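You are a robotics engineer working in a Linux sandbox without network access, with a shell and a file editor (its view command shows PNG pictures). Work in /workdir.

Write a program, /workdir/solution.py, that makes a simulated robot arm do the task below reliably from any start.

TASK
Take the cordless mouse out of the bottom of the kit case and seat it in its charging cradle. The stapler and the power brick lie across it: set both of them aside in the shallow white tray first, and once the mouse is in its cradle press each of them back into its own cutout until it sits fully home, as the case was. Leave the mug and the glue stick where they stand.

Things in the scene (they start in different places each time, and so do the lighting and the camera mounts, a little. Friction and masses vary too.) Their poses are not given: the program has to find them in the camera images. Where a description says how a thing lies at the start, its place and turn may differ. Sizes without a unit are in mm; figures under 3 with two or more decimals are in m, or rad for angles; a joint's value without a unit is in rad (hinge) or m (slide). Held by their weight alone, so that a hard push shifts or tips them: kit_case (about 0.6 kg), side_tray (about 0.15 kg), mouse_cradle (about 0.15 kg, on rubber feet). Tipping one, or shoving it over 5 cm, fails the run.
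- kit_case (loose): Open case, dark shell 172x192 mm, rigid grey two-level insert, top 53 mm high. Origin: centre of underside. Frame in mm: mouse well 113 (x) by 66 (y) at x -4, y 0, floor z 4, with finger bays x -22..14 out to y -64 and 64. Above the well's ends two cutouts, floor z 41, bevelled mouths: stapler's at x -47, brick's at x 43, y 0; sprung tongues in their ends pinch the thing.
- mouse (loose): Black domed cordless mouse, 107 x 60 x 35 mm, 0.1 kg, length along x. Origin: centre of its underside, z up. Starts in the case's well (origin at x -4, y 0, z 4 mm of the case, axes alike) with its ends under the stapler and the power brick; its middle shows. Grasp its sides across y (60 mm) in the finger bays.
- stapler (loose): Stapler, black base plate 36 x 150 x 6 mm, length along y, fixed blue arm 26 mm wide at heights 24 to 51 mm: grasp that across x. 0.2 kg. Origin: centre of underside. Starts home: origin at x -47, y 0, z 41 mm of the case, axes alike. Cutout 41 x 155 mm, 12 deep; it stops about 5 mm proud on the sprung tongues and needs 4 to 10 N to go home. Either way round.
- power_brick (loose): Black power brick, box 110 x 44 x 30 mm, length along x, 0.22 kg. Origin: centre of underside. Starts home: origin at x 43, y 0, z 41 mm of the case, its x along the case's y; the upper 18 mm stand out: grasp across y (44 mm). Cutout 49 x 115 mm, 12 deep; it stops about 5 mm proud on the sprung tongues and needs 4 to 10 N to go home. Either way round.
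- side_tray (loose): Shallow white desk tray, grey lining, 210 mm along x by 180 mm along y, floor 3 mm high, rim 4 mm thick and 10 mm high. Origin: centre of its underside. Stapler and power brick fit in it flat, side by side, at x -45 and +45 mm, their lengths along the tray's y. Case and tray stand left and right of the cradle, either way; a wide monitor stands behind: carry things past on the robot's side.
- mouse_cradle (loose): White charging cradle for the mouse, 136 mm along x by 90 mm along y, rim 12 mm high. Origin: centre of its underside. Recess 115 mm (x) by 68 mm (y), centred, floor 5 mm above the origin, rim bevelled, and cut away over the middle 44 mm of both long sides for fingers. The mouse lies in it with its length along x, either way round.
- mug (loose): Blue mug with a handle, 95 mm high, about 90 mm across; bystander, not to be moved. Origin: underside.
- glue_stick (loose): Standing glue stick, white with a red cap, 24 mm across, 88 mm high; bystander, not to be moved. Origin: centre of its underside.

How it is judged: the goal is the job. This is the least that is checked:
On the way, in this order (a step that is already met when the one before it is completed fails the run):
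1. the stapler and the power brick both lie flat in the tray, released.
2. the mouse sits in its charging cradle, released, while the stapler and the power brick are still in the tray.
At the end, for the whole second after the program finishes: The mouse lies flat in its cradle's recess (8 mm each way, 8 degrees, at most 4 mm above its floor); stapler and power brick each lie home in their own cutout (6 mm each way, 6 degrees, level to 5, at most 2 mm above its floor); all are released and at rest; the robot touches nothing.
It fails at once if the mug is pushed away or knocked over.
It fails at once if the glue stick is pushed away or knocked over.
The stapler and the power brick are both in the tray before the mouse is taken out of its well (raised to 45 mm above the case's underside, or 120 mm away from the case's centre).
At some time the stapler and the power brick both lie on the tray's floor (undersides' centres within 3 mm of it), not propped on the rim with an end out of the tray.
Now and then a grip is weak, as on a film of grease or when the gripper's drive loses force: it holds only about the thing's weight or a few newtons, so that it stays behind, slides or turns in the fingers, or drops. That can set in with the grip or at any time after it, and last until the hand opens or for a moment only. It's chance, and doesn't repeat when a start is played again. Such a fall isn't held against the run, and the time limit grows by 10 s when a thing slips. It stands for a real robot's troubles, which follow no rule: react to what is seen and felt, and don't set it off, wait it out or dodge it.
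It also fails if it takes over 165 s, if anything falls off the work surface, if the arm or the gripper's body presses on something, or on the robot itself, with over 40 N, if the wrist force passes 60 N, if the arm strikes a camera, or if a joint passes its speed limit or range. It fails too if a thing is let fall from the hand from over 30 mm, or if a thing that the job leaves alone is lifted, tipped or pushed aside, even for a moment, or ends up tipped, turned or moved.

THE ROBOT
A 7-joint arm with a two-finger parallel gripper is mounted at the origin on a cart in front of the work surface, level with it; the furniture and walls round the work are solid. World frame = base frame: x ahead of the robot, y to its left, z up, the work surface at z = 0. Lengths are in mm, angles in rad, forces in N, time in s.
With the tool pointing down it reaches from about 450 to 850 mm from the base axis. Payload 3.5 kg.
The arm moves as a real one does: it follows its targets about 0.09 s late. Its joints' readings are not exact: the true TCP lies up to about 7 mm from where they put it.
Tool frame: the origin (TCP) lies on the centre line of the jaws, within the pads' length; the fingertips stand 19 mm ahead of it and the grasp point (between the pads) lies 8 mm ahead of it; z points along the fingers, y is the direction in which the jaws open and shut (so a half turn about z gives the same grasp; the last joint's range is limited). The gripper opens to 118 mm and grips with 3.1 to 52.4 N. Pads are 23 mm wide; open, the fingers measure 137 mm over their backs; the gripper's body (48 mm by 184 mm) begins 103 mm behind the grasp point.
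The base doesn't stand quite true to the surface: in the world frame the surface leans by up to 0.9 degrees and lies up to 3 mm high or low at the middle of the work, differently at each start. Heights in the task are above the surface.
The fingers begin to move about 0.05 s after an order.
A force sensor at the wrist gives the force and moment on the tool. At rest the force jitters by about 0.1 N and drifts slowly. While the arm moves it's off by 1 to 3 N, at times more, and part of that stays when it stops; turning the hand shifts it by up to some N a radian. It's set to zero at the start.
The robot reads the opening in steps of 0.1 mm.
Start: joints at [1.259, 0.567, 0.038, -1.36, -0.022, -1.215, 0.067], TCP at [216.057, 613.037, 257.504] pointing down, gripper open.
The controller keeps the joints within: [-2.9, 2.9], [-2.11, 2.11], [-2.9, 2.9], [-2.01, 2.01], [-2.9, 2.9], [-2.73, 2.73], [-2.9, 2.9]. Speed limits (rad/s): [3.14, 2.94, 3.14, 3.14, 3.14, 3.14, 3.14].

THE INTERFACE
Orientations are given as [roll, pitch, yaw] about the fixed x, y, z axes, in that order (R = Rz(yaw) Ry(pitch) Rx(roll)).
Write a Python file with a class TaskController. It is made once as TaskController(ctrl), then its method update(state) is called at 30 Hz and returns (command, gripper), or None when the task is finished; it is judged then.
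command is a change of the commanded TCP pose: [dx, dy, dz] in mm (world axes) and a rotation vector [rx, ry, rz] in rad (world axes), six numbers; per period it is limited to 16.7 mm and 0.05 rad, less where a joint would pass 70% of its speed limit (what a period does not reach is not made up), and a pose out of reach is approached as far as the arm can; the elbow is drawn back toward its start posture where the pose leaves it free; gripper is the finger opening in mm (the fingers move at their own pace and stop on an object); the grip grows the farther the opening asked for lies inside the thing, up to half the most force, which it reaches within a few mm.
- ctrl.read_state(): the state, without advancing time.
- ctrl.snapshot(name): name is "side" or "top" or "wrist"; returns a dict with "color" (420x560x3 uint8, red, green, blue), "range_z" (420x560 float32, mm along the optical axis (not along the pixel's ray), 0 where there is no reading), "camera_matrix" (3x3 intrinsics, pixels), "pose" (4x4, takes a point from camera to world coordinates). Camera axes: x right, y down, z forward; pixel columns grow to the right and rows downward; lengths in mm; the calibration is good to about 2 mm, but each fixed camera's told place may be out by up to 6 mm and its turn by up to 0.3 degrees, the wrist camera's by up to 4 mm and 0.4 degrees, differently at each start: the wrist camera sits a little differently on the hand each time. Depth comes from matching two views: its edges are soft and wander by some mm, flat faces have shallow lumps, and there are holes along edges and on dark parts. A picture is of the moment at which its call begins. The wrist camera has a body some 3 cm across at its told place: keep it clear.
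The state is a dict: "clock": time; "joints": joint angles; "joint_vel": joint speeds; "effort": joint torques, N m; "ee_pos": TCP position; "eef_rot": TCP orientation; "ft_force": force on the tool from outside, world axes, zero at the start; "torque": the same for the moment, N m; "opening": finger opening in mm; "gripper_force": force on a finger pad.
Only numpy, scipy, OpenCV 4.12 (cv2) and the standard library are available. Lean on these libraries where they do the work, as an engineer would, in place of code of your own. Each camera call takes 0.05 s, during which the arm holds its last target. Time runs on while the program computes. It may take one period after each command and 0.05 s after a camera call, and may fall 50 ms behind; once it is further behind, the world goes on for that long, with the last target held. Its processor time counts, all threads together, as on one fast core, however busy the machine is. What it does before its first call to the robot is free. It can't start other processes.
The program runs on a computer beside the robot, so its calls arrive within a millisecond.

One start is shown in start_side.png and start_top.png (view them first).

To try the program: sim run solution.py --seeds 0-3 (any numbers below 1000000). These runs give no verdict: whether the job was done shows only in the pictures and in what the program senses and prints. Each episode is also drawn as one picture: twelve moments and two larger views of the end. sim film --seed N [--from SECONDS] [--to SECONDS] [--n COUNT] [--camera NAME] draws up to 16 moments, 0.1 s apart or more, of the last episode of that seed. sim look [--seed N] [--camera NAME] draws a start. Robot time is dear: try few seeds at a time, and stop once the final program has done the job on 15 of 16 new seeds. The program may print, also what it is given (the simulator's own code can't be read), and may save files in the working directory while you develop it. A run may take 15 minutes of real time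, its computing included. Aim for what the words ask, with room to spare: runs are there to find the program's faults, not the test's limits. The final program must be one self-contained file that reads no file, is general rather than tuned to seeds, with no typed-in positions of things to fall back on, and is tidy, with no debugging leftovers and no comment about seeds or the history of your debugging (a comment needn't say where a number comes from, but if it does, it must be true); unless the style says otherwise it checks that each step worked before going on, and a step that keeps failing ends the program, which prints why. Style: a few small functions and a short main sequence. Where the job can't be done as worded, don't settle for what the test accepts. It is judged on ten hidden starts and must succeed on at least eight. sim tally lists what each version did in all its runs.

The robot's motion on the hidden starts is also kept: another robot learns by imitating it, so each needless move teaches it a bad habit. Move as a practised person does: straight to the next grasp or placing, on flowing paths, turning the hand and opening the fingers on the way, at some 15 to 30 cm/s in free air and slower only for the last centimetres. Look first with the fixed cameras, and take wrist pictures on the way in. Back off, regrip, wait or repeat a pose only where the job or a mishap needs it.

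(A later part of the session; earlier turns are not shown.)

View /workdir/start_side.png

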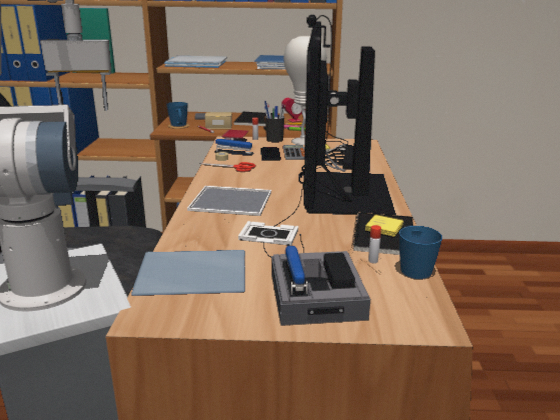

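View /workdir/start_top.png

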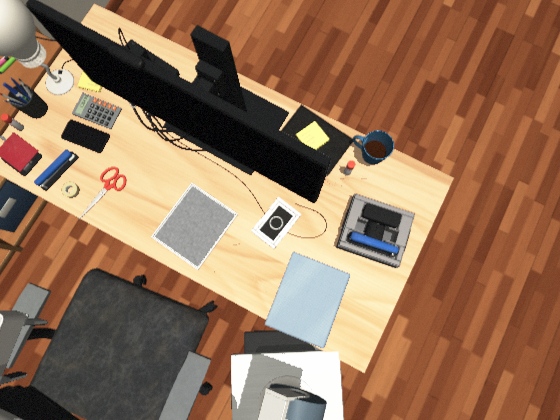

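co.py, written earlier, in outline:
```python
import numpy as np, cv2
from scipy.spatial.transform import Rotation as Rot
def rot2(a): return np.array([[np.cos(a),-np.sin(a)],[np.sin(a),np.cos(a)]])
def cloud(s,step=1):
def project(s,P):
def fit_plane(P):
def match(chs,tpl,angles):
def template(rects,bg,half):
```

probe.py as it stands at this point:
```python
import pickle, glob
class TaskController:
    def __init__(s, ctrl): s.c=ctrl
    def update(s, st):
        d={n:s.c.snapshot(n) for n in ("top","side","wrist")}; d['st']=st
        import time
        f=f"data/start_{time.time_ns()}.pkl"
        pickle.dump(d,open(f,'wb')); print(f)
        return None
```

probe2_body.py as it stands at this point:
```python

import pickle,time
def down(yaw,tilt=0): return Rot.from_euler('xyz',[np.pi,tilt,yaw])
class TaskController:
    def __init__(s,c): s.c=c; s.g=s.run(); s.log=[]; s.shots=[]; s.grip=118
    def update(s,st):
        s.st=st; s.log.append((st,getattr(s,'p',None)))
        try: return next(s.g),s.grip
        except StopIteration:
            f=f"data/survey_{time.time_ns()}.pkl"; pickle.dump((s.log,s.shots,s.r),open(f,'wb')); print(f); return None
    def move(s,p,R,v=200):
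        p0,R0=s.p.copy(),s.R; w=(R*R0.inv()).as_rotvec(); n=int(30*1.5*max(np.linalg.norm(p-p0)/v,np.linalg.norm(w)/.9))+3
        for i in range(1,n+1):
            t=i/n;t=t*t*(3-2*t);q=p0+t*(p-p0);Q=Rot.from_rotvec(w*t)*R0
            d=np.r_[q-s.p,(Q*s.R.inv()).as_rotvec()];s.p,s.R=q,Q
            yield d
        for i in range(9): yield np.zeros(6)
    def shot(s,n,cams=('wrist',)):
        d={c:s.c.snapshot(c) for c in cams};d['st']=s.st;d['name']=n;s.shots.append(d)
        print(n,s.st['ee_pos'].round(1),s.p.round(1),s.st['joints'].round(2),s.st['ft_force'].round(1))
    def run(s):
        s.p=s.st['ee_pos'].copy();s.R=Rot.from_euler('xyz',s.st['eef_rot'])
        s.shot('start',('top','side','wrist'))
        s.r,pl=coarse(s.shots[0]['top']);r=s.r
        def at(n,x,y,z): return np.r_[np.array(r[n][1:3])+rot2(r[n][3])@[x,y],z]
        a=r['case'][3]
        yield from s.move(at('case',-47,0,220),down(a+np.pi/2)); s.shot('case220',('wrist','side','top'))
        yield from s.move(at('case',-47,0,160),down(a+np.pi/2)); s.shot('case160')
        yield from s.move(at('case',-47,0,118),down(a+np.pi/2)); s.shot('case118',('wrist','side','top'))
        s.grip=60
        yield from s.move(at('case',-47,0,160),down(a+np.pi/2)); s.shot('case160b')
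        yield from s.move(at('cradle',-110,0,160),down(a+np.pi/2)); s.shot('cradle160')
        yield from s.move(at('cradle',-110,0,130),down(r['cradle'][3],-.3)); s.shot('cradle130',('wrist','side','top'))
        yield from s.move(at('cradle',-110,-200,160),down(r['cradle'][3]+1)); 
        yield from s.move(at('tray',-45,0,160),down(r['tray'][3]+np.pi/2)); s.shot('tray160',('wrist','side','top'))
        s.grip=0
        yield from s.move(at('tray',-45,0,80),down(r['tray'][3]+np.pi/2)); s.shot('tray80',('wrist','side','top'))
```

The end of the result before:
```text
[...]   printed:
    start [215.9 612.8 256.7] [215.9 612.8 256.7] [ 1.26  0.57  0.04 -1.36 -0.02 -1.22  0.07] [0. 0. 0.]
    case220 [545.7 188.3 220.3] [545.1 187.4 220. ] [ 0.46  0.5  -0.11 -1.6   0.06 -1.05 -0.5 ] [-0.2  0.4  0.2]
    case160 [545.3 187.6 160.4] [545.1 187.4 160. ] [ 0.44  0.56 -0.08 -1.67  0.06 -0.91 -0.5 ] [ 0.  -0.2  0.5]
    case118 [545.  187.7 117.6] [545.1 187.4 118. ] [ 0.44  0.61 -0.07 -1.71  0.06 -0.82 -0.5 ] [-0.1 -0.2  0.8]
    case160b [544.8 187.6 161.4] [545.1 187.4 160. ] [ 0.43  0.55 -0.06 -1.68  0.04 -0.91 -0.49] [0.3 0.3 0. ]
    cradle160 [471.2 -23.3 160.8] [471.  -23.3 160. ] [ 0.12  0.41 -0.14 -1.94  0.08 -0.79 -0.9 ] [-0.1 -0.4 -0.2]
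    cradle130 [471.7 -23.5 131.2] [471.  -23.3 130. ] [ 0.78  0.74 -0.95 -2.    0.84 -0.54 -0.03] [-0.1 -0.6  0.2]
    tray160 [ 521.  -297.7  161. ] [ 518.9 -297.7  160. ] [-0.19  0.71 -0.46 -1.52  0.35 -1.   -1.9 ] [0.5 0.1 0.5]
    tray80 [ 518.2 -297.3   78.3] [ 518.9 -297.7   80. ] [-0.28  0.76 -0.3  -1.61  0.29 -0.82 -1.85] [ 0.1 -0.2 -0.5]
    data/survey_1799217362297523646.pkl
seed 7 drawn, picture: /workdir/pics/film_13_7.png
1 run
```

```bash
cd /workdir; cat > v4.py <<'E'
import pickle,glob,numpy as np,cv2
from co import *
log,shots,r=pickle.load(open(sorted(glob.glob('data/survey*'))[-1],'rb'))
def hm(s):
    r=s['range_z'];v,w=np.mgrid[:420,:560];K=s['camera_matrix'];T=s['pose']
    p=np.stack([(w-K[0,2])/K[0,0]*r,(v-K[1,2])/K[1,1]*r,r],-1)@T[:3,:3].T+T[:3,3]
    return cv2.applyColorMap(np.clip((np.where(r>0,p[...,2],-50)+15)*2,0,255).astype('u1'),cv2.COLORMAP_TURBO)
S=shots[1:]
cv2.imwrite('pics/a.png',np.vstack([np.hstack([S[i]['wrist']['color'][...,::-1],hm(S[i]['wrist']),S[i+4]['wrist']['color'][...,::-1],hm(S[i+4]['wrist'])]) for i in range(4)]))
T=[s for s in S if 'side' in s][1:]
cv2.imwrite('pics/b.png',cv2.resize(np.vstack([np.hstack([s['side']['color'],s['top']['color']]) for s in T[:3]])[...,::-1],None,fx=1.5,fy=1.5))
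E
python3 v4.py
```

View /workdir/pics/a.png

View /workdir/pics/b.png

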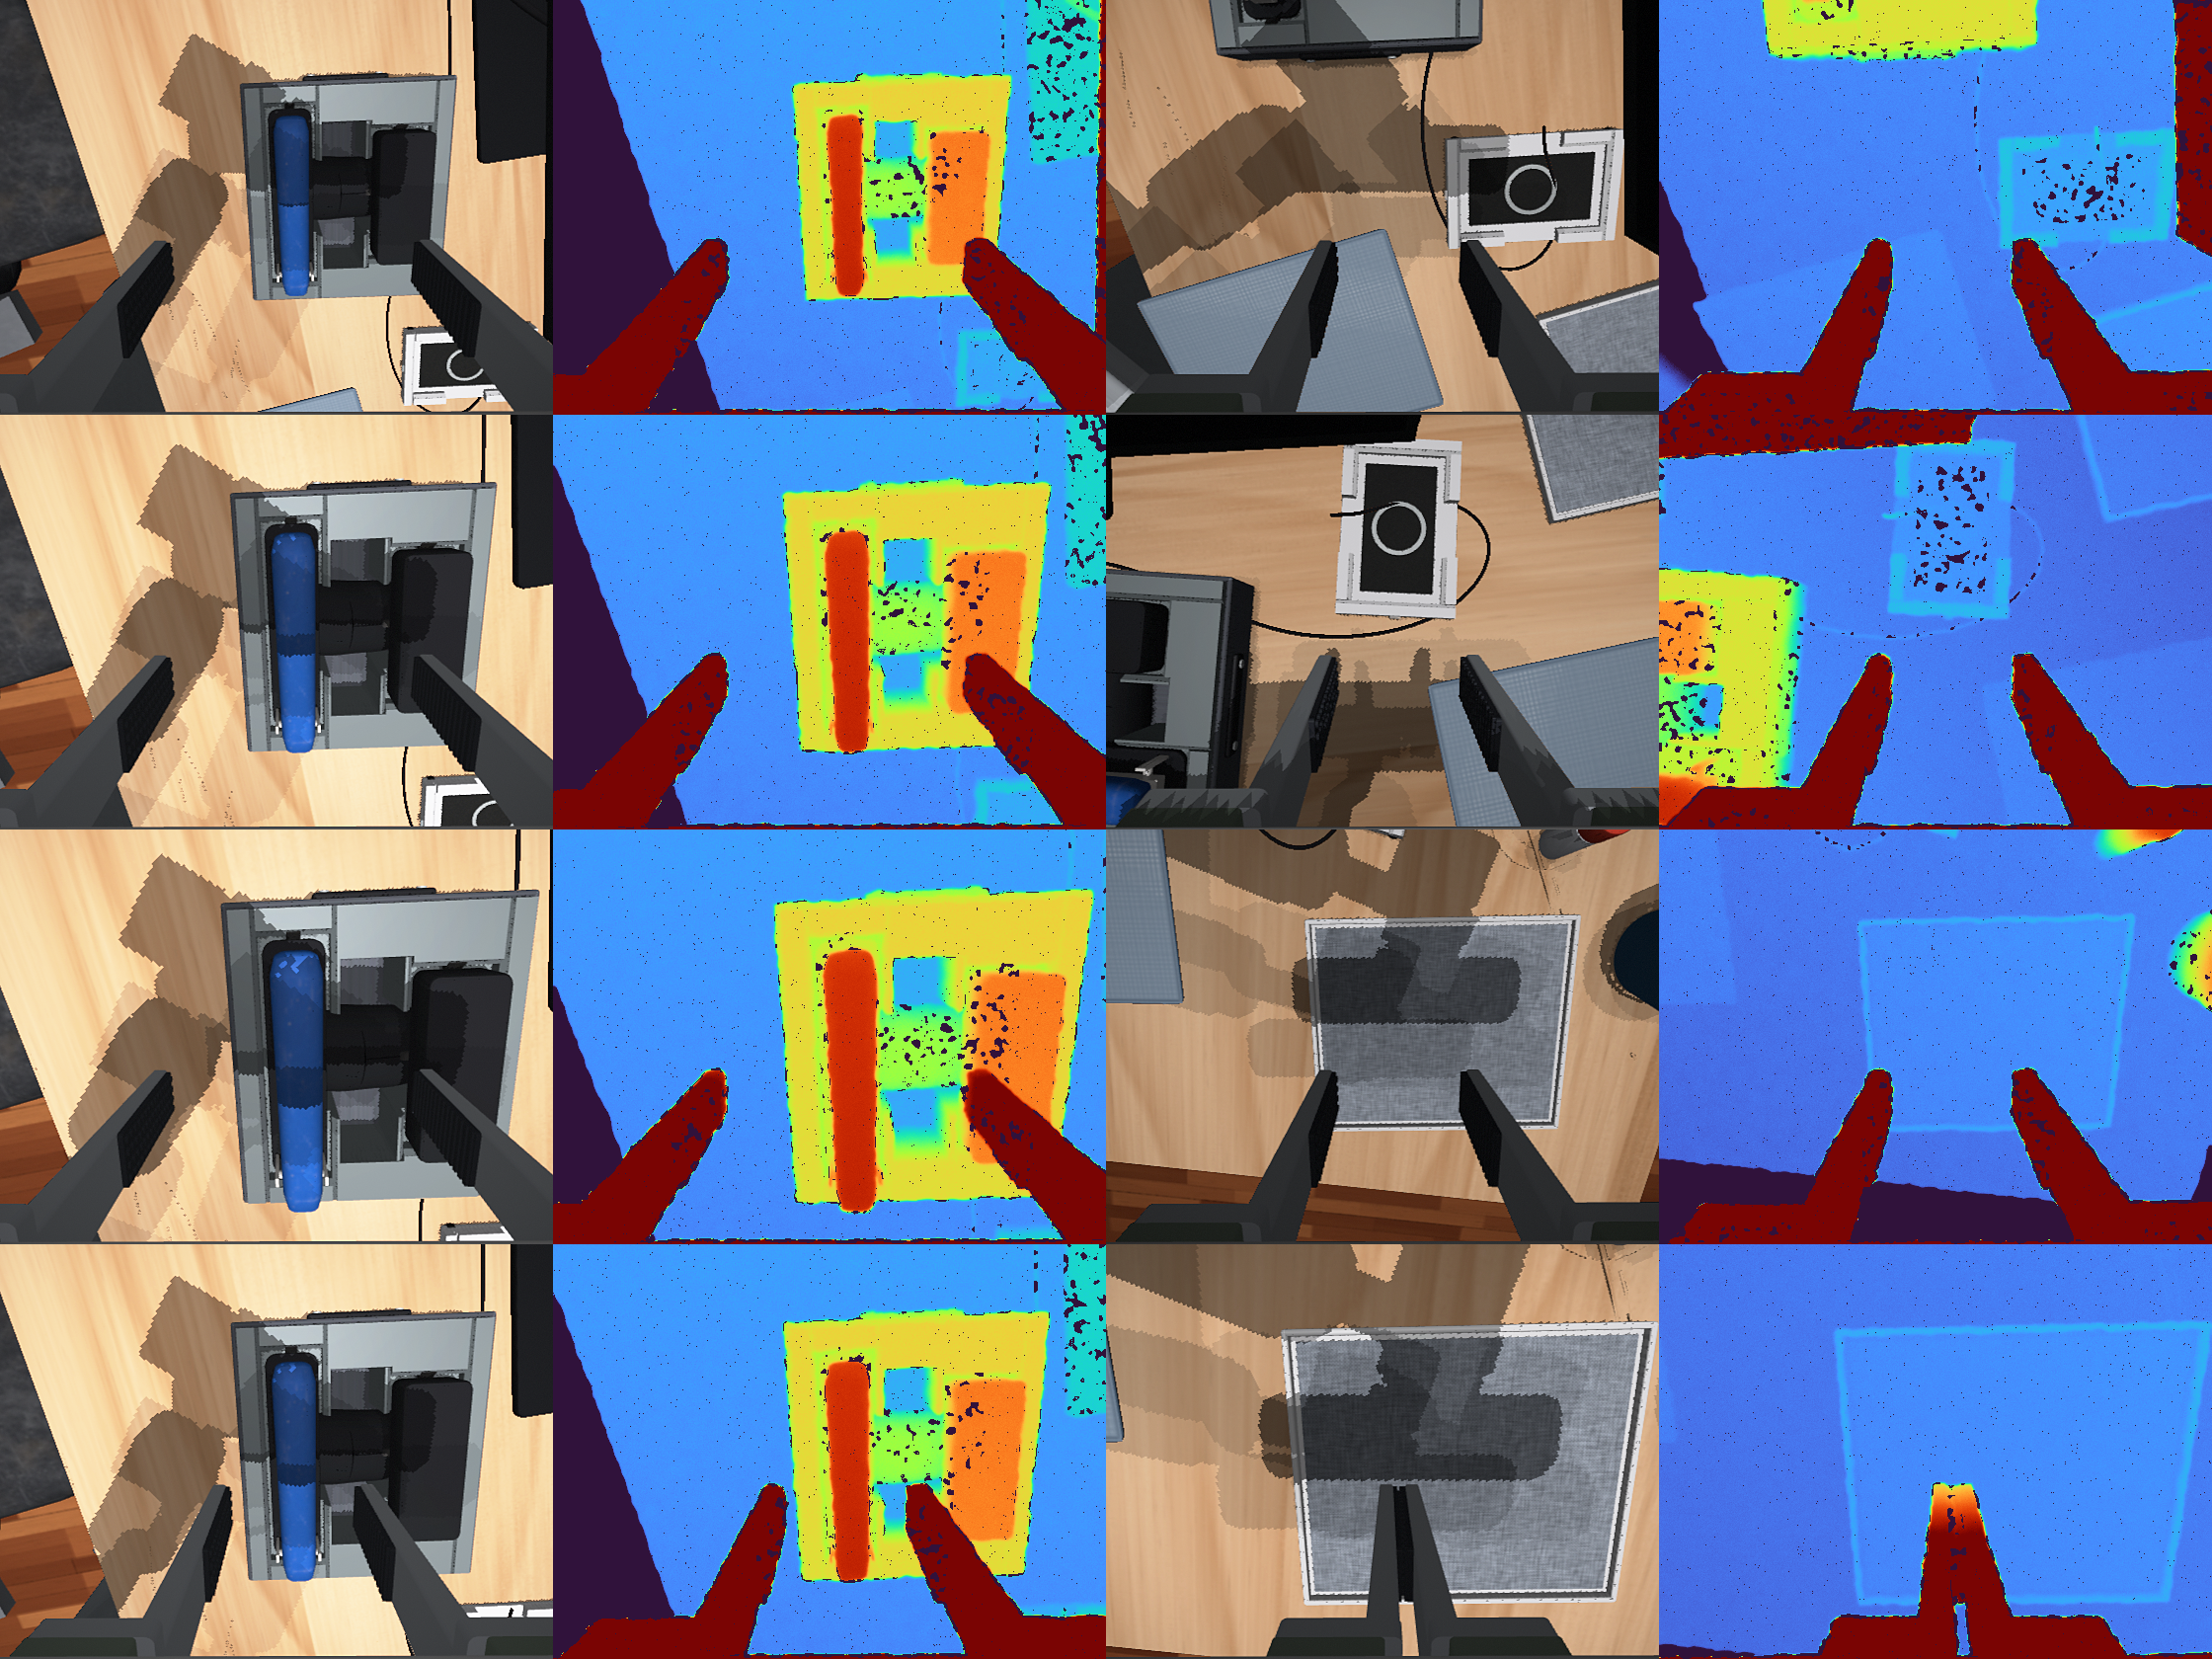

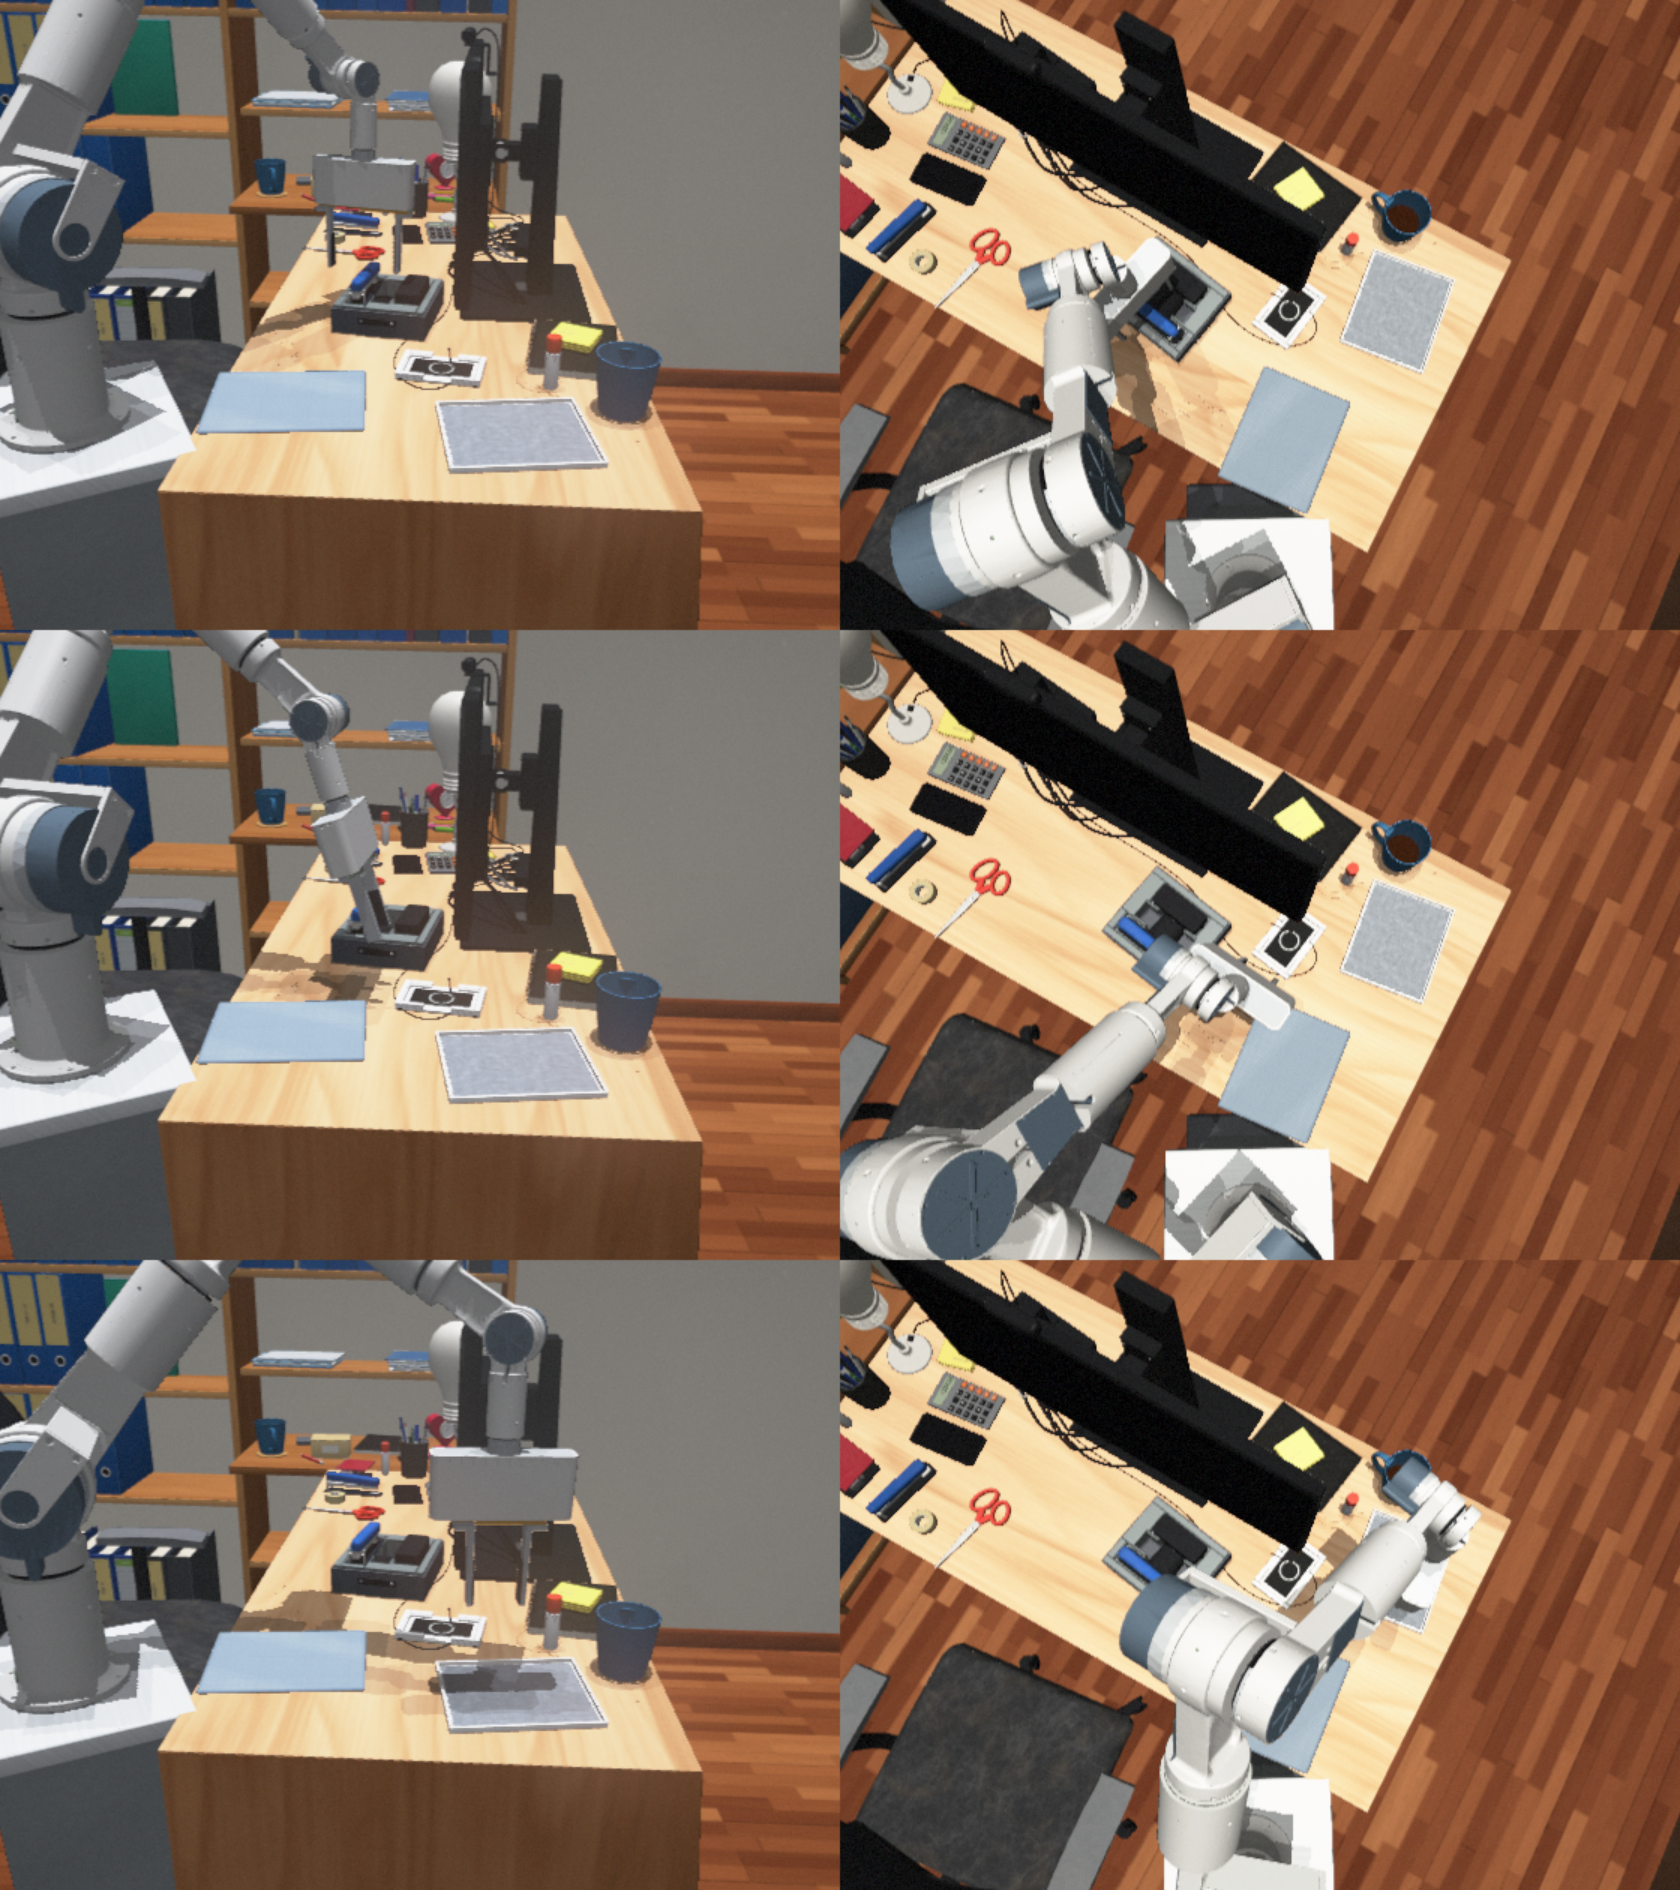

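```bash
cd /workdir; cat > v5.py <<'E'
import pickle,glob,numpy as np,cv2
from co import *
from scipy.optimize import least_squares
np.set_printoptions(precision=2,suppress=True,linewidth=150)
log,shots,r=pickle.load(open(sorted(glob.glob('data/survey*'))[-1],'rb'))
Q=np.array([l[0]['joints'] for l in log])[::5];P=np.array([l[0]['ee_pos'] for l in log])[::5];E=Rot.from_euler('xyz',[l[0]['eef_rot'] for l in log][::5])
def fk(Q,x):
    R=Rot.identity(len(Q));p=np.zeros((len(Q),3))
    for i,(ax,o) in enumerate(zip([(0,0,1),(0,1,0),(0,0,1),(0,-1,0),(0,0,1),(0,-1,0),(0,0,1)],[(0,0,0),(0,0,x[0]),(0,0,0),(x[4],0,x[1]),(x[5],0,0),(0,0,x[2]),(0,0,0)])):
        p=p+R.apply(o);R=R*Rot.from_rotvec(Q[:,i:i+1]*np.array(ax))
    return p+R.apply([0,0,x[3]]),R*Rot.from_rotvec([0,0,x[6]])
f=lambda x:np.r_[(fk(Q,x)[0]-P).ravel(),300*(fk(Q,x)[1]*E.inv()).as_rotvec().ravel()]
s=least_squares(f,[300,400,400,350,0,0,3]);print(s.x,abs(s.fun).max())
def view(P,C,ax,lo,hi,res,order):
    k=((P>lo)&(P<hi)).all(1);P=P[k];C=C[k];o=np.argsort(P[:,abs(order)-1]*np.sign(order));P=P[o];C=C[o]
    a,b=ax;im=np.full((int((hi[a]-lo[a])/res)+2,int((hi[b]-lo[b])/res)+2,3),(80,160,80),'u1')
    for g in range(-1000,1000,50 if res>.6 else 10):
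        if lo[a]<g<hi[a]: im[int((hi[a]-g)/res)]=(60,120,60) if g else 255
        if lo[b]<g<hi[b]: im[:,int((g-lo[b])/res)]=(60,120,60) if g else 255
    im[((hi[a]-P[:,a])/res).astype(int),((P[:,b]-lo[b])/res).astype(int)]=C[:,::-1]
    return im
ims=[]
for sh in shots:
    if 'side' in sh and sh['name'] in('start','cradle130','tray160'):
        Pp,C=[np.vstack(x) for x in zip(cloud(sh['top']),cloud(sh['side']))]
        Pp=Rot.from_euler('xyz',sh['st']['eef_rot']).inv().apply(Pp-sh['st']['ee_pos'])*[1,1,-1]
        ims.append(np.hstack([view(Pp,C,(2,0),[-150,-150,-30],[150,150,500],1,2),view(Pp,C,(2,1),[-150,-150,-30],[150,150,500],1,1)]))
cv2.imwrite('pics/a.png',np.hstack(ims))
R=Rot.from_euler('z',30,degrees=True)
for sh in shots:
    for c in ('wrist','top','side'):
      if c in sh:
        Pp,C=cloud(sh[c]);Pp=R.apply(Pp)
        k=(Pp[:,0]>500)&(Pp[:,0]<600)&(Pp[:,2]>60)&(Pp[:,1]>150)&(Pp[:,1]<700)&(C.max(1)<70)&(Pp[:,2]<500)
        if k.sum()>500:
            m=Pp[k];A=np.c_[np.ones(len(m)),m[:,1]-200,m[:,2]-100];cf=least_squares(lambda c:A@c-m[:,0],[540,0,0],loss='cauchy',f_scale=2).x
            print(sh['name'],c,k.sum(),np.round(cf*[1,100,100],2),np.percentile(m[:,1:],[1,99],axis=0).T.ravel())
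pickle.dump(s.x,open('data/fk.pkl','wb'))
E
python3 v5.py
```

View /workdir/pics/a.png

```text
[271.12 520.44 435.71 189.54   8.31 111.67   3.14] 37.41453694670929
start top 8503 [545.44   3.02  -0.02] [194.2  692.76 110.53 483.65]
start side 2135 [554.47  14.54  -0.67] [188.58 661.49 128.56 477.72]
case220 wrist 2113 [559.88   4.44 -55.41] [303.93 533.84  62.71 129.14]
case220 top 8502 [545.81   2.95  -0.14] [194.32 693.39 104.5  484.93]
case220 side 2075 [555.43  13.88  -1.22] [188.05 670.01 136.67 484.05]
case118 top 8815 [545.5    3.17  -0.06] [197.69 693.39 113.91 484.39]
case118 side 2099 [555.17  14.26  -0.79] [188.52 670.48 132.19 483.33]
cradle160 wrist 7548 [548.93   3.91  -7.89] [192.1  308.63 101.34 146.08]
cradle130 wrist 9420 [543.68   4.49  -4.88] [194.87 342.4   93.77 151.31]
cradle130 top 8708 [545.6    3.14  -0.11] [194.47 691.98 108.04 484.14]
cradle130 side 2048 [554.51  14.13  -0.97] [188.33 672.2  135.92 482.48]
tray160 top 8675 [546.63   2.99  -0.46] [195.62 692.62 103.27 484.88]
tray160 side 1036 [548.14  13.14   1.59] [165.82 431.38 117.03 466.51]
tray80 top 8235 [546.58   2.83  -0.2 ] [196.68 693.37 109.58 487.27]
tray80 side 994 [565.47   8.3   -5.6 ] [176.91 683.54 182.51 493.19]
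```

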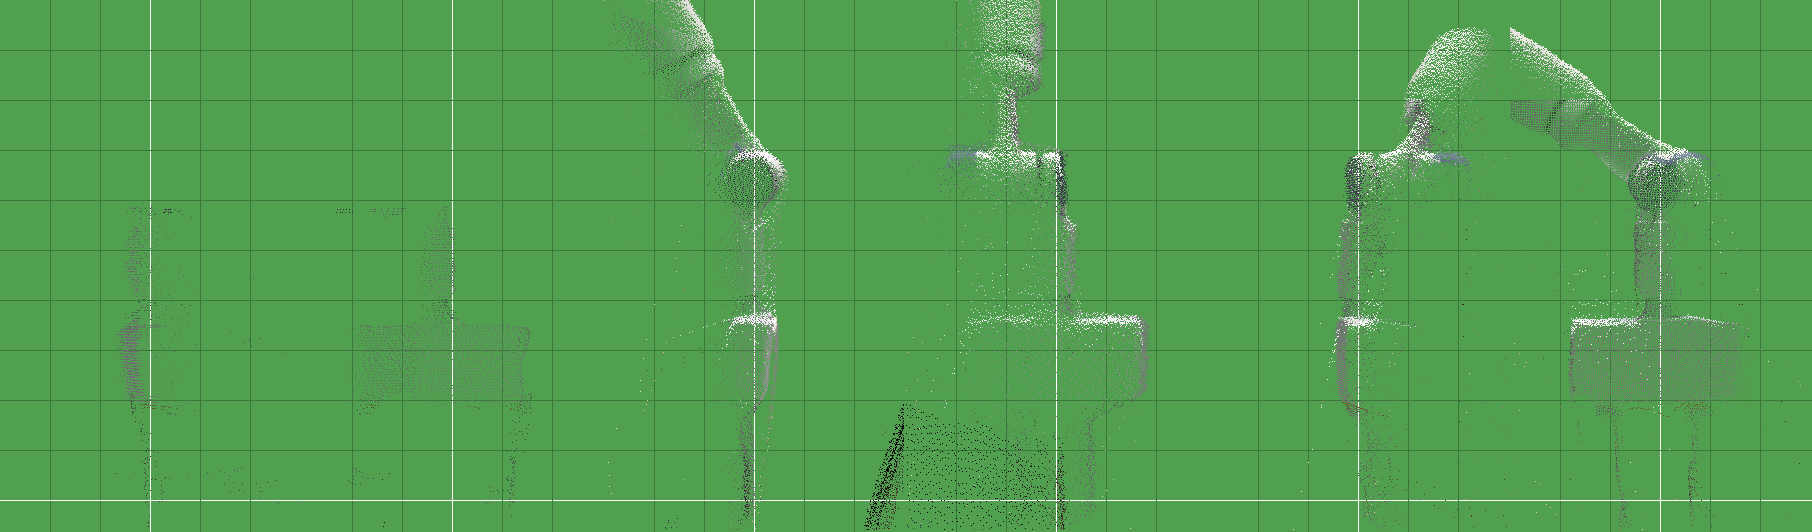

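```bash
cd /workdir; sim run probe.py --seeds 12-39 | grep -c ran; cat > v6.py <<'E'
from co import *
import pickle,glob
for f in sorted(glob.glob('data/start_*')):
    d=pickle.load(open(f,'rb'));r,pl=coarse(d['top'])
    o=[]
    for k,v in r.items():
        uv=np.array(v[1:3])@rot2(np.radians(-30))
        o.append(f"{k} {v[0]:.2f} u{uv[0]:4.0f} v{uv[1]:4.0f} r{np.hypot(*uv):4.0f} az{np.degrees(np.arctan2(v[2],v[1])):4.0f} th{np.degrees(v[3])+30:4.0f}")
    print(' | '.join(o))
E
python3 v6.py | cat -n
cat > v7.py <<'E'
import pickle,glob,numpy as np,cv2
from co import *
from scipy.optimize import least_squares
np.set_printoptions(precision=2,suppress=True,linewidth=150)
log,shots,r=pickle.load(open(sorted(glob.glob('data/survey*'))[-1],'rb'))
Q=np.array([l[0]['joints'] for l in log])[::5];P=np.array([l[0]['ee_pos'] for l in log])[::5];E=Rot.from_euler('xyz',[l[0]['eef_rot'] for l in log][::5])
def fk(Q,x):
    R=Rot.identity(len(Q));p=np.zeros((len(Q),3))
    for i,(ax,o) in enumerate(zip([(0,0,1),(0,1,0),(0,0,1),(0,-1,0),(0,0,1),(0,-1,0),(0,0,1)],[(0,0,0),(x[7],0,x[0]),(x[8],x[9],0),(x[4],0,x[1]),(x[5],x[10],0),(x[12],0,x[2]),(x[13],x[11],0)])):
        p=p+R.apply(o);R=R*Rot.from_rotvec(Q[:,i:i+1]*np.array(ax))
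    return p+R.apply([0,0,x[3]]),R*Rot.from_rotvec([0,0,x[6]])
f=lambda x:np.r_[(fk(Q,x)[0]-P).ravel(),300*(fk(Q,x)[1]*E.inv()).as_rotvec().ravel(),x[4:6]*.001,x[7:]*.001]
s=least_squares(f,[300,400,400,350,0,0,3,0,0,0,0,0,0,0]);print(s.x,abs(s.fun).max())
E
python3 v7.py
```

```text
28
     1	tray 0.62 u 344 v 540 r 640 az  28 th -12 | cradle 0.88 u 348 v 358 r 499 az  16 th   0 | case 0.90 u 591 v -24 r 591 az -32 th -12
     2	tray 0.53 u 530 v  75 r 535 az -22 th   0 | cradle 0.92 u 444 v 279 r 524 az   2 th  -6 | case 0.85 u 407 v 471 r 622 az  19 th  12
     3	tray 0.70 u 385 v 477 r 613 az  21 th   6 | cradle 0.89 u 370 v 287 r 468 az   8 th  12 | case 0.91 u 592 v -18 r 593 az -32 th -18
     4	tray 0.63 u 324 v 552 r 640 az  30 th   6 | cradle 0.90 u 464 v 268 r 536 az   0 th -12 | case 0.87 u 599 v  59 r 602 az -24 th -12
     5	tray 0.59 u 571 v -21 r 572 az -32 th -12 | cradle 0.69 u 514 v 223 r 560 az  -7 th   0 | case 0.86 u 424 v 434 r 607 az  16 th  -6
     6	tray 0.63 u 390 v 525 r 654 az  23 th  -6 | cradle 0.87 u 467 v 288 r 548 az   2 th   0 | case 0.92 u 544 v   9 r 544 az -29 th -12
     7	tray 0.60 u 358 v 461 r 583 az  22 th  -6 | cradle 0.77 u 459 v 269 r 532 az   0 th -18 | case 0.93 u 537 v  14 r 537 az -28 th  -6
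     8	tray 0.66 u 643 v   6 r 643 az -29 th   6 | cradle 0.72 u 529 v 204 r 567 az  -9 th  -6 | case 0.86 u 424 v 425 r 601 az  15 th -12
     9	tray 0.76 u 348 v 589 r 684 az  29 th   6 | cradle 0.78 u 431 v 374 r 570 az  11 th   0 | case 0.90 u 615 v  -1 r 615 az -30 th -12
    10	tray 0.62 u 651 v  25 r 651 az -28 th  12 | cradle 0.82 u 393 v 255 r 469 az   3 th -18 | case 0.91 u 305 v 439 r 535 az  25 th   6
    11	tray 0.60 u 325 v 437 r 545 az  23 th   0 | cradle 0.86 u 432 v 245 r 496 az  -0 th -12 | case 0.92 u 572 v  -7 r 572 az -31 th  12
    12	tray 0.66 u 564 v   7 r 564 az -29 th   6 | cradle 0.91 u 394 v 301 r 496 az   7 th   0 | case 0.90 u 305 v 527 r 609 az  30 th   6
    13	tray 0.69 u 595 v -31 r 596 az -33 th   6 | cradle 0.92 u 400 v 323 r 514 az   9 th   6 | case 0.87 u 377 v 564 r 678 az  26 th  12
    14	tray 0.56 u 564 v  39 r 565 az -26 th  -6 | cradle 0.60 u 533 v 220 r 577 az  -8 th -12 | case 0.93 u 347 v 367 r 505 az  17 th -12
    15	tray 0.72 u 370 v 583 r 691 az  28 th  -6 | cradle 0.74 u 402 v 311 r 509 az   8 th   0 | case 0.91 u 595 v  89 r 602 az -21 th -18
    16	tray 0.61 u 536 v -32 r 537 az -33 th -12 | cradle 0.78 u 499 v 200 r 537 az  -8 th -12 | case 0.94 u 359 v 410 r 545 az  19 th  -6
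    17	tray 0.69 u 614 v -15 r 614 az -31 th   0 | cradle 0.58 u 532 v 191 r 565 az -10 th  18 | case 0.93 u 317 v 419 r 525 az  23 th   6
    18	tray 0.70 u 599 v  18 r 600 az -28 th   0 | cradle 0.58 u 538 v 237 r 587 az  -6 th  -6 | case 0.92 u 358 v 396 r 534 az  18 th -12
    19	tray 0.66 u 624 v -32 r 625 az -33 th   0 | cradle 0.92 u 403 v 358 r 539 az  12 th  12 | case 0.87 u 372 v 556 r 669 az  26 th  12
    20	tray 0.60 u 586 v   1 r 586 az -30 th   6 | cradle 0.89 u 468 v 270 r 540 az   0 th -12 | case 0.91 u 370 v 495 r 618 az  23 th  -6
    21	tray 0.75 u 644 v -12 r 644 az -31 th  12 | cradle 0.65 u 518 v 230 r 567 az  -6 th  -6 | case 0.86 u 432 v 420 r 602 az  14 th   0
    22	tray 0.62 u 410 v 602 r 728 az  26 th  -6 | cradle 0.77 u 332 v 289 r 440 az  11 th  18 | case 0.91 u 568 v  65 r 571 az -24 th -12
    23	tray 0.71 u 631 v   4 r 631 az -30 th   6 | cradle 0.92 u 458 v 343 r 572 az   7 th   0 | case 0.92 u 322 v 523 r 614 az  28 th   6
    24	tray 0.73 u 353 v 573 r 673 az  28 th  -6 | cradle 0.89 u 318 v 322 r 452 az  15 th -18 | case 0.90 u 588 v  30 r 589 az -27 th -12
    25	tray 0.52 u 553 v -13 r 553 az -31 th -12 | cradle 0.57 u 526 v 216 r 569 az  -8 th  18 | case 0.83 u 415 v 498 r 648 az  20 th   0
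    26	tray 0.73 u 579 v  29 r 580 az -27 th  12 | cradle 0.59 u 532 v 215 r 574 az  -8 th   0 | case 0.93 u 318 v 465 r 564 az  26 th  -6
    27	tray 0.61 u 558 v  26 r 558 az -27 th  -6 | cradle 0.89 u 478 v 220 r 526 az  -5 th  12 | case 0.93 u 303 v 475 r 564 az  27 th  -6
    28	tray 0.57 u 397 v 409 r 570 az  16 th   6 | cradle 0.72 u 455 v 235 r 513 az  -3 th  -6 | case 0.91 u 609 v  33 r 610 az -27 th  -6
    29	tray 0.62 u 397 v 544 r 673 az  24 th  12 | cradle 0.92 u 403 v 325 r 518 az   9 th  12 | case 0.90 u 549 v  -6 r 549 az -31 th -18
    30	tray 0.71 u 351 v 448 r 569 az  22 th   0 | cradle 0.79 u 356 v 256 r 438 az   6 th  18 | case 0.93 u 524 v  12 r 525 az -29 th  -6
    31	tray 0.72 u 373 v 562 r 674 az  26 th  -6 | cradle 0.73 u 388 v 247 r 460 az   2 th  12 | case 0.92 u 532 v  39 r 533 az -26 th   6
    32	tray 0.61 u 607 v -19 r 607 az -32 th  -6 | cradle 0.91 u 402 v 311 r 509 az   8 th   6 | case 0.90 u 313 v 546 r 629 az  30 th   0
    33	tray 0.51 u 543 v -28 r 544 az -33 th   6 | cradle 0.64 u 506 v 236 r 558 az  -5 th   6 | case 0.90 u 331 v 602 r 687 az  31 th  -6
    34	tray 0.60 u 608 v -37 r 609 az -33 th   0 | cradle 0.88 u 496 v 189 r 531 az  -9 th -12 | case 1.00 u  16 v 693 r 693 az  59 th-132
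    35	tray 0.60 u 566 v  59 r 569 az -24 th  12 | cradle 0.43 u 633 v  47 r 635 az -26 th 102 | case 0.85 u 416 v 448 r 611 az  17 th  18
    36	tray 0.68 u 376 v 605 r 712 az  28 th  12 | cradle 0.75 u 361 v 375 r 520 az  16 th  12 | case 0.88 u 534 v  82 r 541 az -21 th   6
    37	tray 0.66 u 400 v 563 r 691 az  25 th   0 | cradle 0.74 u 337 v 264 r 428 az   8 th  -6 | case 0.90 u 605 v   8 r 605 az -29 th   0
    38	tray 0.74 u 593 v  28 r 594 az -27 th -12 | cradle 0.78 u 507 v 219 r 552 az  -7 th  -6 | case 0.88 u 401 v 425 r 585 az  17 th   6
    39	tray 0.72 u 380 v 598 r 708 az  28 th   0 | cradle 0.77 u 455 v 276 r 532 az   1 th   6 | case 0.88 u 577 v  65 r 580 az -24 th   6
    40	tray 0.68 u 551 v  13 r 551 az -29 th  -6 | cradle 0.87 u 442 v 251 r 508 az  -0 th -12 | case 0.87 u 424 v 457 r 624 az  17 th  -6
[282.99 514.35 394.55 320.71  -0.     0.     3.14   0.    -0.    82.68 -69.15 -45.9   -0.     0.  ] 0.08267988020301187
```

```bash
cd /workdir; python3 - <<'E'
s=open('probe2_body.py').read()
s=s[:s.index("        yield from s.move(at('case',-47,0,220)")]
s+='''        D=rot2(np.radians(-28.2))
        yield from s.move(at('case',-47,0,160),down(a+np.pi/2)); s.shot('case160')
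        yield from s.move(np.r_[D@[430,400],160],down(np.radians(61.8)))
        f0=s.st['ft_force']
        for i in range(150):
            d=np.r_[D@[.5,0],0,0,0,0]; s.p=s.p+d[:3]; yield d
            if np.linalg.norm(s.st['ft_force']-f0)>4: break
        print('touch',s.st['ee_pos'][:2]@D,s.st['ft_force']-f0); s.shot('touch',('wrist','side','top'))
        s.grip=50
        yield from s.move(at('case',-47,0,160),down(a+np.pi/2)); s.shot('case160')
        P,C=cloud(s.shots[-1]['wrist']);k=(C[:,2]>1.8*C[:,0].astype(float))&(C[:,2]>60)&(P[:,2]>75)&(P[:,2]<110)
        (cx,cy),(w,h),an=cv2.minAreaRect(P[k,:2].astype('f4'));zt=np.percentile(P[k,2],70);an=np.radians(an+(0 if w>h else 90));an=(an-a)%np.pi+a
        print(cx,cy,w,h,an,zt)
        yield from s.move(np.array([cx,cy,zt+25]),down(an))
        yield from s.move(np.array([cx,cy,zt-7]),down(an),80); s.shot('pre')
        s.grip=10
        for i in range(20): yield np.zeros(6); print('close',round(s.st['opening'],1),round(s.st['gripper_force'],1),s.st['ft_force'].round(1))
        s.shot('grip')
        for dz in [1.]*25+[0]*8+[-1.]*15+[-.4]*40:
            s.p=s.p+[0,0,dz]; yield np.r_[0,0,dz,0,0,0]
            print(round(s.p[2]-zt+7,1),round(s.st['ee_pos'][2]-zt+7,1),s.st['ft_force'].round(1),s.st['torque'].round(2),round(s.st['opening'],1),round(s.st['gripper_force'],1))
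            if s.st['ft_force'][2]>20: break
        s.shot('pressed')
'''
open('probe3_body.py','w').write(s)
E
sed '/^if __name__/,$d' co.py | cat - probe3_body.py > probe3.py; sim run probe3.py --seeds 7
```

```text
seed 7: ran (16.32 s, 0.34 s of it while the program computed)
  peaks (forces smoothed over 0.04 s; joint_speed as a share of its limit): {'wrist_N': 27.52, 'joint_speed': 0.25}
  printed:
    start [215.9 612.8 256.7] [215.9 612.8 256.7] [ 1.26  0.57  0.04 -1.36 -0.02 -1.22  0.07] [0. 0. 0.]
    case160 [545.6 188.2 160.4] [545.1 187.4 160. ] [ 0.45  0.56 -0.1  -1.67  0.07 -0.91 -0.51] [-0.  -0.2  0.6]
    touch [473.24168084 400.25510432] [-5.52496289  2.3006567   1.7017735 ]
    touch [606.2 129.1 160.7] [607.2 128.3 160. ] [ 0.27  0.61 -0.01 -1.56  0.01 -0.97 -0.82] [-5.4  2.2  1.9]
    case160 [546.1 187.1 160.2] [545.1 187.4 160. ] [ 0.43  0.56 -0.07 -1.67  0.05 -0.91 -0.49] [ 0.4 -0.4  0.4]
    542.8388671875 175.86965942382812 153.46141052246094 26.46337890625 0.8820840936147204 99.05905101148363
    pre [543.  176.   92.4] [542.8 175.9  92.1] [ 0.4   0.63 -0.05 -1.75  0.04 -0.76 -0.55] [ 0.5 -0.7  0.1]
    close 50.0 0.0 [ 0.5 -0.6  0.2]
    close 49.2 0.0 [ 0.7 -0.7 -0.1]
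    close 44.9 0.0 [ 0.5 -0.6 -0.1]
    close 39.0 0.0 [ 0.4 -0.5  0.1]
    close 32.2 0.0 [ 0.3 -0.4 -0.1]
    close 24.9 2.1 [-3.3  2.3  2.9]
    close 23.3 26.2 [ 0.8 -1.9  2.4]
    close 23.3 26.2 [ 2.  -1.   0.9]
    close 23.3 26.2 [ 1.5 -1.   1.3]
    close 23.3 26.2 [ 1.3 -0.8  1.2]
    close 23.3 26.2 [ 1.3 -0.8  1.5]
    close 23.3 26.2 [ 1.2 -0.9  1.5]
    close 23.3 26.2 [ 1.4 -0.7  1.5]
    close 23.3 26.2 [ 1.3 -0.8  1.6]
    close 23.3 26.2 [ 1.2 -0.6  1.4]
    close 23.2 26.2 [ 1.2 -0.5  1.6]
    close 23.2 26.2 [ 1.1 -0.5  1.6]
    close 23.2 26.2 [ 1.1 -0.7  1.7]
    close 23.2 26.2 [ 1.  -2.3  2.1]
    close 23.3 26.2 [-0.2 -1.5  3.5]
    grip [543.2 176.   92.3] [542.8 175.9  92.1] [ 0.4   0.63 -0.05 -1.75  0.04 -0.76 -0.55] [-0.2 -1.5  3.5]
    1.0 0.2 [-0.7 -2.1  4.3] [-0.39  0.11  0.  ] 23.3 26.2
    2.0 0.2 [-0.9 -1.9  4.5] [-0.37  0.13  0.  ] 23.3 26.2
    3.0 0.3 [ 0.4 -1.9 -0.9] [-0.36 -0.14 -0.  ] 23.3 26.2
    4.0 0.5 [ 0.2 -1.4 -5.7] [-0.28 -0.08 -0.03] 23.3 26.2
    5.0 1.0 [ 1.4 -0.9 -6.2] [-0.27 -0.13 -0.04] 23.3 26.2
    6.0 1.8 [ 1.6 -0.1 -5.9] [-0.2  -0.24  0.  ] 23.2 26.2
    7.0 2.7 [ 1.4  0.5 -4.2] [-0.03 -0.29  0.03] 23.2 26.2
    8.0 3.8 [ 0.9  0.7 -4.1] [ 0.1  -0.32 -0.  ] 23.2 26.2
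    9.0 5.0 [ 2.1  1.5 -2.6] [ 0.36 -0.42  0.01] 23.2 26.2
    10.0 6.2 [ 0.4  0.1 -1.9] [ 0.08 -0.14  0.01] 23.2 26.2
    11.0 7.3 [ 0.2  0.  -1.7] [ 0.05 -0.07  0.01] 23.2 26.2
    12.0 8.4 [ 0.1  0.6 -1.6] [ 0.   -0.03 -0.  ] 23.2 26.2
    13.0 9.4 [-0.8  0.4 -2.1] [-0.03  0.04 -0.  ] 23.2 26.2
    14.0 10.6 [-0.7  0.8 -1.4] [-0.01  0.03  0.  ] 23.2 26.2
    15.0 11.8 [-0.9  0.  -1.6] [-0.02  0.02  0.01] 23.2 26.2
    16.0 13.1 [-0.2  0.6 -1.6] [-0.01  0.    0.01] 23.2 26.2
    17.0 14.3 [ 0.3 -0.4 -1.9] [-0.02 -0.    0.  ] 23.2 26.2
    18.0 15.5 [-0.  -0.4 -2. ] [-0.01 -0.01 -0.  ] 23.2 26.2
    19.0 16.7 [ 0.2 -0.4 -1.5] [-0.01 -0.01 -0.  ] 23.2 26.2
    20.0 17.8 [-0.4 -0.3 -1.1] [-0.01  0.01  0.01] 23.2 26.2
    21.0 18.8 [-0.5 -0.2 -1.8] [-0.02 -0.01  0.  ] 23.2 26.2
    22.0 19.9 [ 0.4 -0.2 -2. ] [-0.02 -0.01 -0.  ] 23.2 26.2
    23.0 21.0 [ 0.  -0.4 -2.3] [-0.02  0.    0.  ] 23.2 26.2
    24.0 22.1 [ 0.1  0.1 -2.1] [-0.02  0.01 -0.01] 23.2 26.2
    25.0 23.1 [ 0.2 -0.5 -2. ] [-0.02 -0.    0.01] 23.2 26.2
    25.0 24.1 [ 0.6 -0.9 -1.9] [-0.02  0.01 -0.  ] 23.2 26.2
    25.0 25.1 [ 0.4 -0.9 -2. ] [-0.01  0.    0.01] 23.2 26.2
    25.0 25.7 [-0.  -0.7 -1.7] [-0.01 -0.    0.  ] 23.2 26.2
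    25.0 26.0 [ 0.  -0.2 -1.7] [-0.02 -0.   -0.  ] 23.2 26.2
    25.0 26.0 [ 0.1 -0.2 -1.7] [-0.01 -0.    0.  ] 23.2 26.2
    25.0 26.0 [ 0.1 -0.1 -1.9] [-0.02  0.01  0.  ] 23.2 26.2
    25.0 26.0 [ 0.  -0.1 -1.9] [-0.01  0.01 -0.  ] 23.2 26.2
    25.0 26.0 [ 0.  -0.3 -1.9] [-0.01 -0.    0.  ] 23.2 26.2
    24.0 26.0 [ 0.1 -0.2 -1.8] [-0.02  0.   -0.  ] 23.2 26.2
    23.0 26.0 [ 0.1 -0.  -1.9] [-0.01 -0.   -0.  ] 23.2 26.2
    22.0 26.0 [ 0.1 -0.  -1.9] [-0.01 -0.   -0.  ] 23.2 26.2
    21.0 26.0 [ 0.1 -0.3 -1.8] [-0.02  0.   -0.  ] 23.2 26.2
    20.0 26.0 [-0.1 -0.1 -1.8] [-0.01  0.01 -0.  ] 23.2 26.2
    19.0 25.9 [-0.1 -1.  -1.8] [-0.04  0.04 -0.  ] 23.2 26.2
    18.0 25.4 [ 0.2 -0.  -1.3] [0.   0.01 0.  ] 23.2 26.2
    17.0 24.6 [ 0.7 -0.6 -1.2] [-0.02 -0.02 -0.01] 23.2 26.2
    16.0 23.5 [-0.3 -0.4 -2.1] [-0.03  0.    0.  ] 23.2 26.2
    15.0 22.3 [-0.4  0.1 -2.3] [-0.02  0.01  0.  ] 23.2 26.2
    14.0 20.9 [ 0.3  0.2 -2.1] [ 0.01 -0.03  0.01] 23.2 26.2
    13.0 19.4 [ 0.1  0.  -2.1] [-0.01 -0.01 -0.  ] 23.2 26.2
    12.0 17.7 [ 0.5  0.2 -2.4] [-0.01  0.    0.  ] 23.2 26.2
    11.0 16.2 [-0.4 -0.2 -2.6] [-0.01  0.02  0.  ] 23.2 26.2
    10.0 14.7 [-0.5 -1.  -2.3] [-0.02  0.01 -0.01] 23.2 26.2
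    9.6 13.4 [-0.3 -0.4 -2.1] [-0.02 -0.   -0.  ] 23.2 26.2
    9.2 12.2 [ 0.1 -0.3 -2.3] [-0.03  0.01  0.  ] 23.2 26.2
    8.8 11.3 [-0.4 -0.4 -1.8] [-0.03  0.02  0.01] 23.2 26.2
    8.4 10.6 [-0.5 -0.5 -1.7] [-0.02  0.03  0.01] 23.2 26.2
    8.0 10.1 [-1.  -0.6 -1.6] [-0.02  0.02  0.02] 23.2 26.2
    7.6 9.6 [-0.7 -0.3 -1.4] [-0.02  0.02  0.  ] 23.2 26.2
    7.2 9.2 [-0.6 -0.3 -1.4] [-0.01  0.01  0.01] 23.2 26.2
    6.8 8.9 [-0.4 -0.1 -1.7] [-0.02  0.01  0.  ] 23.2 26.2
    6.4 8.5 [ 0.  -0.6 -1.7] [-0.02  0.    0.  ] 23.2 26.2
    6.0 8.1 [ 0.2 -0.5 -2.1] [-0.02  0.01  0.  ] 23.2 26.2
    5.6 7.6 [ 0.3 -0.2 -1.7] [-0.02  0.   -0.  ] 23.2 26.2
    5.2 7.2 [ 0.  -0.3 -2.2] [-0.02  0.   -0.  ] 23.2 26.2
    4.8 6.8 [-0.2 -0.5 -1.6] [-0.02  0.02  0.  ] 23.2 26.2
    4.4 6.4 [-0.4 -0.6 -1.1] [-0.06  0.04 -0.  ] 23.2 26.2
    4.0 5.9 [-0.5 -0.9 -0.7] [-0.09  0.06  0.  ] 23.2 26.2
    3.6 5.5 [-0.8 -1.  -0.2] [-0.11  0.09  0.  ] 23.2 26.2
    3.2 5.1 [-1.2 -1.1 -0.3] [-0.12  0.13  0.02] 23.2 26.2
    2.8 4.7 [-1.5 -1.3  0.4] [-0.12  0.15  0.01] 23.2 26.2
    2.4 4.4 [-1.5 -1.5  1.1] [-0.16  0.14  0.01] 23.2 26.2
    2.0 4.0 [-1.4 -2.1  1.6] [-0.18  0.15  0.02] 23.2 26.2
    1.6 3.6 [-1.6 -2.   1.5] [-0.2   0.16 -0.  ] 23.2 26.2
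    1.2 3.2 [-1.6 -2.1  2.1] [-0.23  0.17  0.  ] 23.2 26.2
    0.8 2.8 [-1.9 -1.8  4.7] [-0.22  0.24  0.  ] 23.2 26.2
    0.4 2.4 [-1.5 -2.1  6. ] [-0.23  0.3   0.01] 23.2 26.2
    -0.0 2.2 [-2.9 -1.9 12.3] [-0.2   0.54  0.  ] 23.2 26.2
    -0.4 2.1 [-3.4 -1.6 17.2] [-0.13  0.68 -0.01] 23.2 26.2
    -0.8 2.0 [-4.2 -1.6 19.6] [-0.1   0.88 -0.01] 23.2 26.2
    -1.2 1.9 [-5.2 -1.7 22. ] [-0.08  1.07 -0.02] 23.3 26.2
    pressed [543.3 175.7  94. ] [542.8 175.9  90.9] [ 0.4   0.63 -0.04 -1.75  0.04 -0.76 -0.55] [-5.2 -1.7 22. ]
    data/survey_1799217677729910449.pkl
seed 7 drawn, picture: /workdir/pics/film_42_7.png
1 run
```

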